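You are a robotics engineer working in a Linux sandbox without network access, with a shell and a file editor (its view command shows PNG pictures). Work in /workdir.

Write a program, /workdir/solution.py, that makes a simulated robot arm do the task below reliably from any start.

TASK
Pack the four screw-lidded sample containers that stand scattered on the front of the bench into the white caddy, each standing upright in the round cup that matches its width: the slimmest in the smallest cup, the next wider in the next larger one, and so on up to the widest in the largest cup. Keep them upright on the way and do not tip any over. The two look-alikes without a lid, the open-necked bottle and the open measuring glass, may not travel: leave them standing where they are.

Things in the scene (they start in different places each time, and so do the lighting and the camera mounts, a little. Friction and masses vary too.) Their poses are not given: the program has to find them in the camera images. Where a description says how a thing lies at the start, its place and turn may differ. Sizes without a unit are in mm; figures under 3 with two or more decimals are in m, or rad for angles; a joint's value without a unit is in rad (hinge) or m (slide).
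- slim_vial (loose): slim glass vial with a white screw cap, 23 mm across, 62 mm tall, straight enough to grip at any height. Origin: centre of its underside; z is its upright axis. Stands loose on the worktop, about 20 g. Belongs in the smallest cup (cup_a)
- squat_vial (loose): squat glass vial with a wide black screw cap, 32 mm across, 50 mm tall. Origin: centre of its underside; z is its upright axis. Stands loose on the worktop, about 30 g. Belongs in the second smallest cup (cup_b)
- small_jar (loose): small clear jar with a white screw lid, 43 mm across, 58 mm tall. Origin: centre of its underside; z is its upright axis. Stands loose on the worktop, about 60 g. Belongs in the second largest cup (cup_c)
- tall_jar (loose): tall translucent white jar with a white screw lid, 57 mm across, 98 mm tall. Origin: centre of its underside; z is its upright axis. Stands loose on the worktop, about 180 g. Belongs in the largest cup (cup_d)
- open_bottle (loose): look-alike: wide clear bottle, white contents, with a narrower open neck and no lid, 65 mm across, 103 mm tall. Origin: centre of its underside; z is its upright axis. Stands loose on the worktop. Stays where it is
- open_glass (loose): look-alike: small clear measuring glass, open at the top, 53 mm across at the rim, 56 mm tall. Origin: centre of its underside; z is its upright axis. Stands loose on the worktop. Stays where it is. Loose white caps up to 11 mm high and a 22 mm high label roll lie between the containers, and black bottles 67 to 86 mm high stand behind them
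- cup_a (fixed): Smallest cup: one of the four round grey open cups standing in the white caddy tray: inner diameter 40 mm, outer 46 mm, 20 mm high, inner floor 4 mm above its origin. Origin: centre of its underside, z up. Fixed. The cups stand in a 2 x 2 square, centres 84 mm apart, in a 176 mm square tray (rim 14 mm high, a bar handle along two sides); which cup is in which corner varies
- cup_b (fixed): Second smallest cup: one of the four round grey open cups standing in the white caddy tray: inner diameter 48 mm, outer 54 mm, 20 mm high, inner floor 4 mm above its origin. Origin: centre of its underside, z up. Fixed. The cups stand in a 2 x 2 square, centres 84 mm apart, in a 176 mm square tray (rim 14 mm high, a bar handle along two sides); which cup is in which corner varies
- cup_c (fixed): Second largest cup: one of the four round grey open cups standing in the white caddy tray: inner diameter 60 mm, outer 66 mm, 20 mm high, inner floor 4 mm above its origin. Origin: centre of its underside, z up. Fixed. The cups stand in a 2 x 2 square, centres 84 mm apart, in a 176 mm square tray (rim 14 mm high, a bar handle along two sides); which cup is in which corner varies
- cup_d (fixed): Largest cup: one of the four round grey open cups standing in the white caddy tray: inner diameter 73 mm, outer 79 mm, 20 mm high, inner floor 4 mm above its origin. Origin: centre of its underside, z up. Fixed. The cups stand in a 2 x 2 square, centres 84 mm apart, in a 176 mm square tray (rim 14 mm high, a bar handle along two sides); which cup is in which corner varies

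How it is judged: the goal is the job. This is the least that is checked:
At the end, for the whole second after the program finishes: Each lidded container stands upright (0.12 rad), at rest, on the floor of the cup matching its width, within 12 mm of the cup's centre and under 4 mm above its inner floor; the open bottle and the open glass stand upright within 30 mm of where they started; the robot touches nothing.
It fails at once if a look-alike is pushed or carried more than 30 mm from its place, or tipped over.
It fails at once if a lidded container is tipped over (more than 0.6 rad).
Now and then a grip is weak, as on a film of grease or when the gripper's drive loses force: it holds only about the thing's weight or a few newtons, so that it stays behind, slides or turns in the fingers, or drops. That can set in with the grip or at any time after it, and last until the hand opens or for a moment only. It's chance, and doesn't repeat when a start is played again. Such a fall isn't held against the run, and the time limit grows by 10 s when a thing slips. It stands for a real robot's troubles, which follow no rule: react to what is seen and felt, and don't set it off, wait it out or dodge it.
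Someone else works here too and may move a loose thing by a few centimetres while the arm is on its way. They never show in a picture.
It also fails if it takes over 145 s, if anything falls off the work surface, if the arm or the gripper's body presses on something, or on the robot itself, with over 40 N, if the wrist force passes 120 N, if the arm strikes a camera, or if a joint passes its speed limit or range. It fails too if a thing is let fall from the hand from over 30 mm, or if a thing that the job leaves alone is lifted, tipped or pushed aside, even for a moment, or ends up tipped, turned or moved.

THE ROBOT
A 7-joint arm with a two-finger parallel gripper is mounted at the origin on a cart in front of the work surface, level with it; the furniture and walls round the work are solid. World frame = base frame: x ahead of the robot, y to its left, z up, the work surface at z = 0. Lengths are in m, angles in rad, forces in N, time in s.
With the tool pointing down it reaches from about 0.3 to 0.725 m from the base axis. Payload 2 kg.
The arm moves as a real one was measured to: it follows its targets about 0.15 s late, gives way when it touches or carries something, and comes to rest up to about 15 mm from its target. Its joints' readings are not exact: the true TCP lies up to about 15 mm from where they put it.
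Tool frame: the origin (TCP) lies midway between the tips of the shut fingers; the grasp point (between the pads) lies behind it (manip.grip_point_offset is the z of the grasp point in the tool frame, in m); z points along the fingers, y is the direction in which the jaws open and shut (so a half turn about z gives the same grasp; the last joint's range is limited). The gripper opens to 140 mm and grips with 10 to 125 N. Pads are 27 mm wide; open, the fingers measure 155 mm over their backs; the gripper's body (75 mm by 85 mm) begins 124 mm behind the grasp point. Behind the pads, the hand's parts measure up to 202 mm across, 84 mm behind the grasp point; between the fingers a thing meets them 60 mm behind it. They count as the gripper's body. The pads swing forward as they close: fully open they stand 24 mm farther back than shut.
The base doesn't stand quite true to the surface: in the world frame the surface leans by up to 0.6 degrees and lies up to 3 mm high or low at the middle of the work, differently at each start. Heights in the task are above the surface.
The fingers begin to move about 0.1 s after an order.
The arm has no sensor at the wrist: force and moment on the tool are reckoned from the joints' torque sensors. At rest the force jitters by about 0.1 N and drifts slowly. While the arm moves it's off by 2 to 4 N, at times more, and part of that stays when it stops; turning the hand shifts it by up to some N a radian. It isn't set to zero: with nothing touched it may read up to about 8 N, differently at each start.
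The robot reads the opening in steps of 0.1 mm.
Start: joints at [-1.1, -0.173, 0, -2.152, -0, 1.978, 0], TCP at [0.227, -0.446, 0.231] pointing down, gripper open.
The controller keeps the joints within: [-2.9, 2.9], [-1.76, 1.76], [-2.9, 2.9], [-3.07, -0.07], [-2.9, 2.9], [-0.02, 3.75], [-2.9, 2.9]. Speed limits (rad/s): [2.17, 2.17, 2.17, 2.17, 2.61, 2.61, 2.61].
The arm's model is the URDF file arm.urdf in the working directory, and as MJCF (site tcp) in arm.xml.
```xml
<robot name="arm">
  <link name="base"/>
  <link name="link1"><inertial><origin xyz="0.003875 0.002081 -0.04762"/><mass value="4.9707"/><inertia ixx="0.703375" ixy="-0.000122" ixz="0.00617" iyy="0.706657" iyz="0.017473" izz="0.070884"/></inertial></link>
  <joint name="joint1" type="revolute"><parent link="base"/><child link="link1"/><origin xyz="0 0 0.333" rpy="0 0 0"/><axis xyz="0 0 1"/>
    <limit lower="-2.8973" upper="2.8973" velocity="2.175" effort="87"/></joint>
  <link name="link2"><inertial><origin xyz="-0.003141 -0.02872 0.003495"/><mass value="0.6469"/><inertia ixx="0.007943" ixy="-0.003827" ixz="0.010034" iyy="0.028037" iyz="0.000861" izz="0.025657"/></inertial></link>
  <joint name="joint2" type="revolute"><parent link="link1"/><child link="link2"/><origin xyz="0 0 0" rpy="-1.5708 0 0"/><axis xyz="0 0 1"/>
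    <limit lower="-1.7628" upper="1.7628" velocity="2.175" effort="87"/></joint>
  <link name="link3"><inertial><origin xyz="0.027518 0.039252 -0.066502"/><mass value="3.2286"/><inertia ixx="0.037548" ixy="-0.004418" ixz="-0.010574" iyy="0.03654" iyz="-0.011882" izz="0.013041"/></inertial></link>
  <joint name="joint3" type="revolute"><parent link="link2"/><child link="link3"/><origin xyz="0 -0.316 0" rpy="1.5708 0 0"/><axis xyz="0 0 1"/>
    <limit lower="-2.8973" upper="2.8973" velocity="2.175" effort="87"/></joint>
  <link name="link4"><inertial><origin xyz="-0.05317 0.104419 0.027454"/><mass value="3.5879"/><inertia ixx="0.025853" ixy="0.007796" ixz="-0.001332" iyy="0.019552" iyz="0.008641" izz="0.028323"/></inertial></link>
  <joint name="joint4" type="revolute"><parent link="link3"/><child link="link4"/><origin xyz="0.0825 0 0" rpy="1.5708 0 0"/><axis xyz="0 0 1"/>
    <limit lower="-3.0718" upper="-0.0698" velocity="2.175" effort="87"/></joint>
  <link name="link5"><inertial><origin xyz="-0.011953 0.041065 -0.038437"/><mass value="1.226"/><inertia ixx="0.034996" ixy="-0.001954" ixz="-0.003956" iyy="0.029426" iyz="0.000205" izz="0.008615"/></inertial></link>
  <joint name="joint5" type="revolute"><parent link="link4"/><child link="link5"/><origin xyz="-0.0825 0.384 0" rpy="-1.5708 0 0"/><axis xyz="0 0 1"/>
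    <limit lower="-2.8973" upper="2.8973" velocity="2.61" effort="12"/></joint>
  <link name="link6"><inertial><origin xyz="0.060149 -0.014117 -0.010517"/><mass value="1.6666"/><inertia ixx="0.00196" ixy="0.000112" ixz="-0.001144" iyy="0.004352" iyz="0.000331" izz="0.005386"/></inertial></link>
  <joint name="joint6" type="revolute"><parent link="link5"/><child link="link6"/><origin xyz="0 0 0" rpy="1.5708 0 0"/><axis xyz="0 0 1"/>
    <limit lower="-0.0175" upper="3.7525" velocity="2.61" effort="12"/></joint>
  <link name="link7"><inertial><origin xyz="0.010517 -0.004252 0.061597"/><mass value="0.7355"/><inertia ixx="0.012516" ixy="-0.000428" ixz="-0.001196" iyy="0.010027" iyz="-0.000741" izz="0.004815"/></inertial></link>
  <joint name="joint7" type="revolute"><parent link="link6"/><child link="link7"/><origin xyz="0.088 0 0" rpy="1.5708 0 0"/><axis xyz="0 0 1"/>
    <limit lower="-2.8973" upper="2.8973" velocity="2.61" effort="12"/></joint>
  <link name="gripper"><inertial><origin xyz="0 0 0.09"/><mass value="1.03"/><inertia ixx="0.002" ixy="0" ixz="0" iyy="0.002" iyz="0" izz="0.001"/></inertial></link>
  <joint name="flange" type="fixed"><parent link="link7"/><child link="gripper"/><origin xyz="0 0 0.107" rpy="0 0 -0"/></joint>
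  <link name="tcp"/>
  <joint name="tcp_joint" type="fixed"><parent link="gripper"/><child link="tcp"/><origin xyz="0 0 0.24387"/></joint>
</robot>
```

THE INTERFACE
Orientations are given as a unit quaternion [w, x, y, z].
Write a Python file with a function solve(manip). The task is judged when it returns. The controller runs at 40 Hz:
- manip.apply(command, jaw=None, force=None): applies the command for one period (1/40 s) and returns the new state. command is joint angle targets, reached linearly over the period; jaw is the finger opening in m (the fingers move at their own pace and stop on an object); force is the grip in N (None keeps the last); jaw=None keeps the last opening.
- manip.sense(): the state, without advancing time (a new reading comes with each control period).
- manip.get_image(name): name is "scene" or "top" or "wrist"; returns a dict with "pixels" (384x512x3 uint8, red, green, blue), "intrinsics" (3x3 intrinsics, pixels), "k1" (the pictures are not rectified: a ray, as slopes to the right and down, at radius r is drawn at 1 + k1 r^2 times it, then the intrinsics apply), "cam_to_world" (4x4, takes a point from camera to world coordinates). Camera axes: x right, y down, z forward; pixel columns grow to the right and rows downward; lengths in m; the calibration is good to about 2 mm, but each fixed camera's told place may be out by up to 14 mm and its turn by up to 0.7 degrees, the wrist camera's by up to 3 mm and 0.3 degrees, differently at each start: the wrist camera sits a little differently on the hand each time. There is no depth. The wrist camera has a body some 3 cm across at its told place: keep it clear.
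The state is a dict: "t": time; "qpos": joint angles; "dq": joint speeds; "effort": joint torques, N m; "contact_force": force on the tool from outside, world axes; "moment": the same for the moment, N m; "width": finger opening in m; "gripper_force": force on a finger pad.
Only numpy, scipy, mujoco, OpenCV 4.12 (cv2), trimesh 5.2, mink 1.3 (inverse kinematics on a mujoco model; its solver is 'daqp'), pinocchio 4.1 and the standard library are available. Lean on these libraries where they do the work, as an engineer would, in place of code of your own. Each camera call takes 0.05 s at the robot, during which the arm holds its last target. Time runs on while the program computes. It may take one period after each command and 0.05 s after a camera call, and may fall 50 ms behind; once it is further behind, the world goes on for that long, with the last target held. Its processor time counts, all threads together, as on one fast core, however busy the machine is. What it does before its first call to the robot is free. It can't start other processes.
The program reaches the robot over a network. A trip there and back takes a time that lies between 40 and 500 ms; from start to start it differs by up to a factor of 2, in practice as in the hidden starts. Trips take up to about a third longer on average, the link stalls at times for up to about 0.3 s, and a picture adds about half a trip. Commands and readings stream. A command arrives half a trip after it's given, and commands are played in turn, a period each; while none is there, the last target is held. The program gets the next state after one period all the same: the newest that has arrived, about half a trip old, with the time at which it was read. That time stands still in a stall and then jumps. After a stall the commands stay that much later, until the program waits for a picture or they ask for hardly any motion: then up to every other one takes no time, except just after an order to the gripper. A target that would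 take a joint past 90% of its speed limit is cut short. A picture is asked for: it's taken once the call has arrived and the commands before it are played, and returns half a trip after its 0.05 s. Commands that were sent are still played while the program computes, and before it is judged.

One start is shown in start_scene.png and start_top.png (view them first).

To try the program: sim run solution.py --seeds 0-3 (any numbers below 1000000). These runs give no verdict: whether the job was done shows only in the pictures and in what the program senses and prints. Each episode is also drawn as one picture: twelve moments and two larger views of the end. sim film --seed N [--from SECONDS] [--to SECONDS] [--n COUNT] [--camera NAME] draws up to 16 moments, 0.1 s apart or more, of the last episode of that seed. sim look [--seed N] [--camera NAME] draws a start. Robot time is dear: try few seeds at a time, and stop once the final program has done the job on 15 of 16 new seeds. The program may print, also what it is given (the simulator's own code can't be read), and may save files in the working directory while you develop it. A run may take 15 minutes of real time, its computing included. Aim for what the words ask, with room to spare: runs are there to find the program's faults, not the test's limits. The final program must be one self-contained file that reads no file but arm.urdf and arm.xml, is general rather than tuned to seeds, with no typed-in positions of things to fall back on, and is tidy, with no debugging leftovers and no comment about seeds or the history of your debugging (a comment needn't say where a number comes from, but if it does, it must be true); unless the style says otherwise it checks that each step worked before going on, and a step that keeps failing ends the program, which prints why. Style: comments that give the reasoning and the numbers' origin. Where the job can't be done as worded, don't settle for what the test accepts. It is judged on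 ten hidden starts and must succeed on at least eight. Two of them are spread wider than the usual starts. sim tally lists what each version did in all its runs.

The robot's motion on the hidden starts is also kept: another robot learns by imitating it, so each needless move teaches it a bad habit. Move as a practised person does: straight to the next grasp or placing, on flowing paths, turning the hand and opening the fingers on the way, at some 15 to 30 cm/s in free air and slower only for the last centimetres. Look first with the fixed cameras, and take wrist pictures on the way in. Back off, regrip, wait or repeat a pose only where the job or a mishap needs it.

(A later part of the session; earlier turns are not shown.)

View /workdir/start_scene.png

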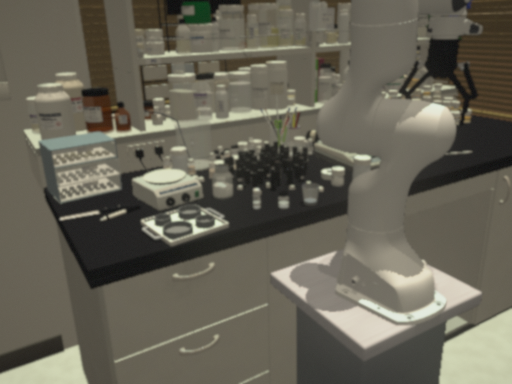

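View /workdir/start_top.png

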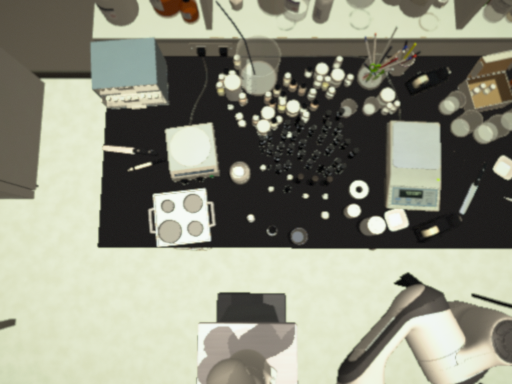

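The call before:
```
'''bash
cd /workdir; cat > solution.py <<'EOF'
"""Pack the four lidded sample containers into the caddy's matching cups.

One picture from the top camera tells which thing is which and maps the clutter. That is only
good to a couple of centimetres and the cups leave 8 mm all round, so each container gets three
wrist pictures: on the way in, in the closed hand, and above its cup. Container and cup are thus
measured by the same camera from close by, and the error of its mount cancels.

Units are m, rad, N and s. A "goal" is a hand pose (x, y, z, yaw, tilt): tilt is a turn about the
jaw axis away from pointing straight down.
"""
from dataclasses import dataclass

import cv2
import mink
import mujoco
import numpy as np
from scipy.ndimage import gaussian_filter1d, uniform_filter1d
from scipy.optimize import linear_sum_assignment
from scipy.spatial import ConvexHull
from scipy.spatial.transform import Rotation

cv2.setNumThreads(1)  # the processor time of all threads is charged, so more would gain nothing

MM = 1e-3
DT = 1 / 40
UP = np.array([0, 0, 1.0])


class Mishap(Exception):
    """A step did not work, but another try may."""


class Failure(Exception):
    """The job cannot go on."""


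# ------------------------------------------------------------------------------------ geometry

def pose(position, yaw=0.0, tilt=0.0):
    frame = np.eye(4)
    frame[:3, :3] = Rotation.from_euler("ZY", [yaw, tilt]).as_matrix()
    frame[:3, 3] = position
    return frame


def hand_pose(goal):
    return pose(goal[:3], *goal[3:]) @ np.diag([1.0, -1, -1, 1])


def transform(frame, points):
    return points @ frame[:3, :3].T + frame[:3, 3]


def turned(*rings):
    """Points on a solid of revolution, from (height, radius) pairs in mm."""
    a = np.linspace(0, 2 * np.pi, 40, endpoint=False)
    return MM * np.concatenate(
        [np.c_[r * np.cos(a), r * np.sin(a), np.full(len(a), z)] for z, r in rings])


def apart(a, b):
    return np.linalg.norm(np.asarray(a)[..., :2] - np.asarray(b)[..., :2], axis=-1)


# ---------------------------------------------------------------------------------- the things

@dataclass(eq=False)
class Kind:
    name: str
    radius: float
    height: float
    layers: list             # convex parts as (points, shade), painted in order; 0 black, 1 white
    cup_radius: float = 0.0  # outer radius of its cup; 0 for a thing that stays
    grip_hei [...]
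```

View /workdir/pics/w0.png

View /workdir/pics/w1.png

```text
0 0.5 651 [('slim vial', 440, -179), ('squat vial', 447, -76), ('small jar', 534, -114), ('tall jar', 490, -324), ('open bottle', 575, 24), ('open glass', 450, 37), ('label roll', 487, -411)]
1 0.51 862 [('slim vial', 506, -54), ('squat vial', 490, -297), ('small jar', 430, -16), ('tall jar', 450, -166), ('open bottle', 452, 76), ('open glass', 580, 41), ('label roll', 433, -374)]
2 0.49 930 [('slim vial', 481, 41), ('squat vial', 529, 88), ('small jar', 452, -401), ('tall jar', 476, -167), ('open bottle', 522, -69), ('open glass', 445, -257), ('label roll', 583, -358)]
3 0.47 748 [('slim vial', 538, -11), ('squat vial', 488, -76), ('small jar', 450, 0), ('tall jar', 565, -401), ('open bottle', 440, -312), ('open glass', 436, -203), ('label roll', 447, -414)]
4 0.51 799 [('slim vial', 602, -348), ('squat vial', 463, -162), ('small jar', 462, -45), ('tall jar', 530, 8), ('open bottle', 628, 31), ('open glass', 418, 86), ('label roll', 441, -383)]
5 0.5 788 [('slim vial', 477, -130), ('squat vial', 513, -372), ('small jar', 603, 32), ('tall jar', 512, 70), ('open bottle', 449, -202), ('open glass', 537, -42), ('label roll', 590, -385)]
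6 0.5 659 [('slim vial', 463, -177), ('squat vial', 623, -1), ('small jar', 576, 53), ('tall jar', 446, -327), ('open bottle', 551, -398), ('open glass', 471, -44), ('label roll', 451, -419)]
7 0.5 753 [('slim vial', 557, -360), ('squat vial', 602, -396), ('small jar', 569, 4), ('tall jar', 463, -176), ('open bottle', 521, -101), ('open glass', 644, 34), ('label roll', 460, -372)]
8 0.5 769 [('slim vial', 463, -13), ('squat vial', 678, -4), ('small jar', 469, -200), ('tall jar', 522, -59), ('open bottle', 533, -368), ('open glass', 433, -327), ('label roll', 445, -409)]
9 0.47 701 [('slim vial', 433, -322), ('squat vial', 534, -113), ('small jar', 616, -10), ('tall jar', 470, -157), ('open bottle', 544, -318), ('open glass', 463, 57), ('label roll', 464, -400)]
10 0.44 767 [('slim vial', 528, -302), ('squat vial', 440, -148), ('small jar', 436, -334), ('tall jar', 505, -110), ('open bottle', 477, 24), ('open glass', 606, 18), ('label roll', 550, -382)]
11 0.5 1064 [('slim vial', 477, -157), ('squat vial', 478, -393), ('small jar', 422, -76), ('tall jar', 695, 38), ('open bottle', 424, -289), ('open glass', 467, -17), ('label roll', 565, -362)]
12 0.47 784 [('slim vial', 574, 123), ('squat vial', 442, 29), ('small jar', 536, -43), ('tall jar', 490, -317), ('open bottle', 527, 45), ('open glass', 427, -211), ('label roll', 578, -377)]
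13 0.49 641 [('slim vial', 564, -304), ('squat vial', 490, 17), ('small jar', 493, -174), ('tall jar', 469, -63), ('open bottle', 519, 106), ('open glass', 637, 7), ('label roll', 472, -386)]
```

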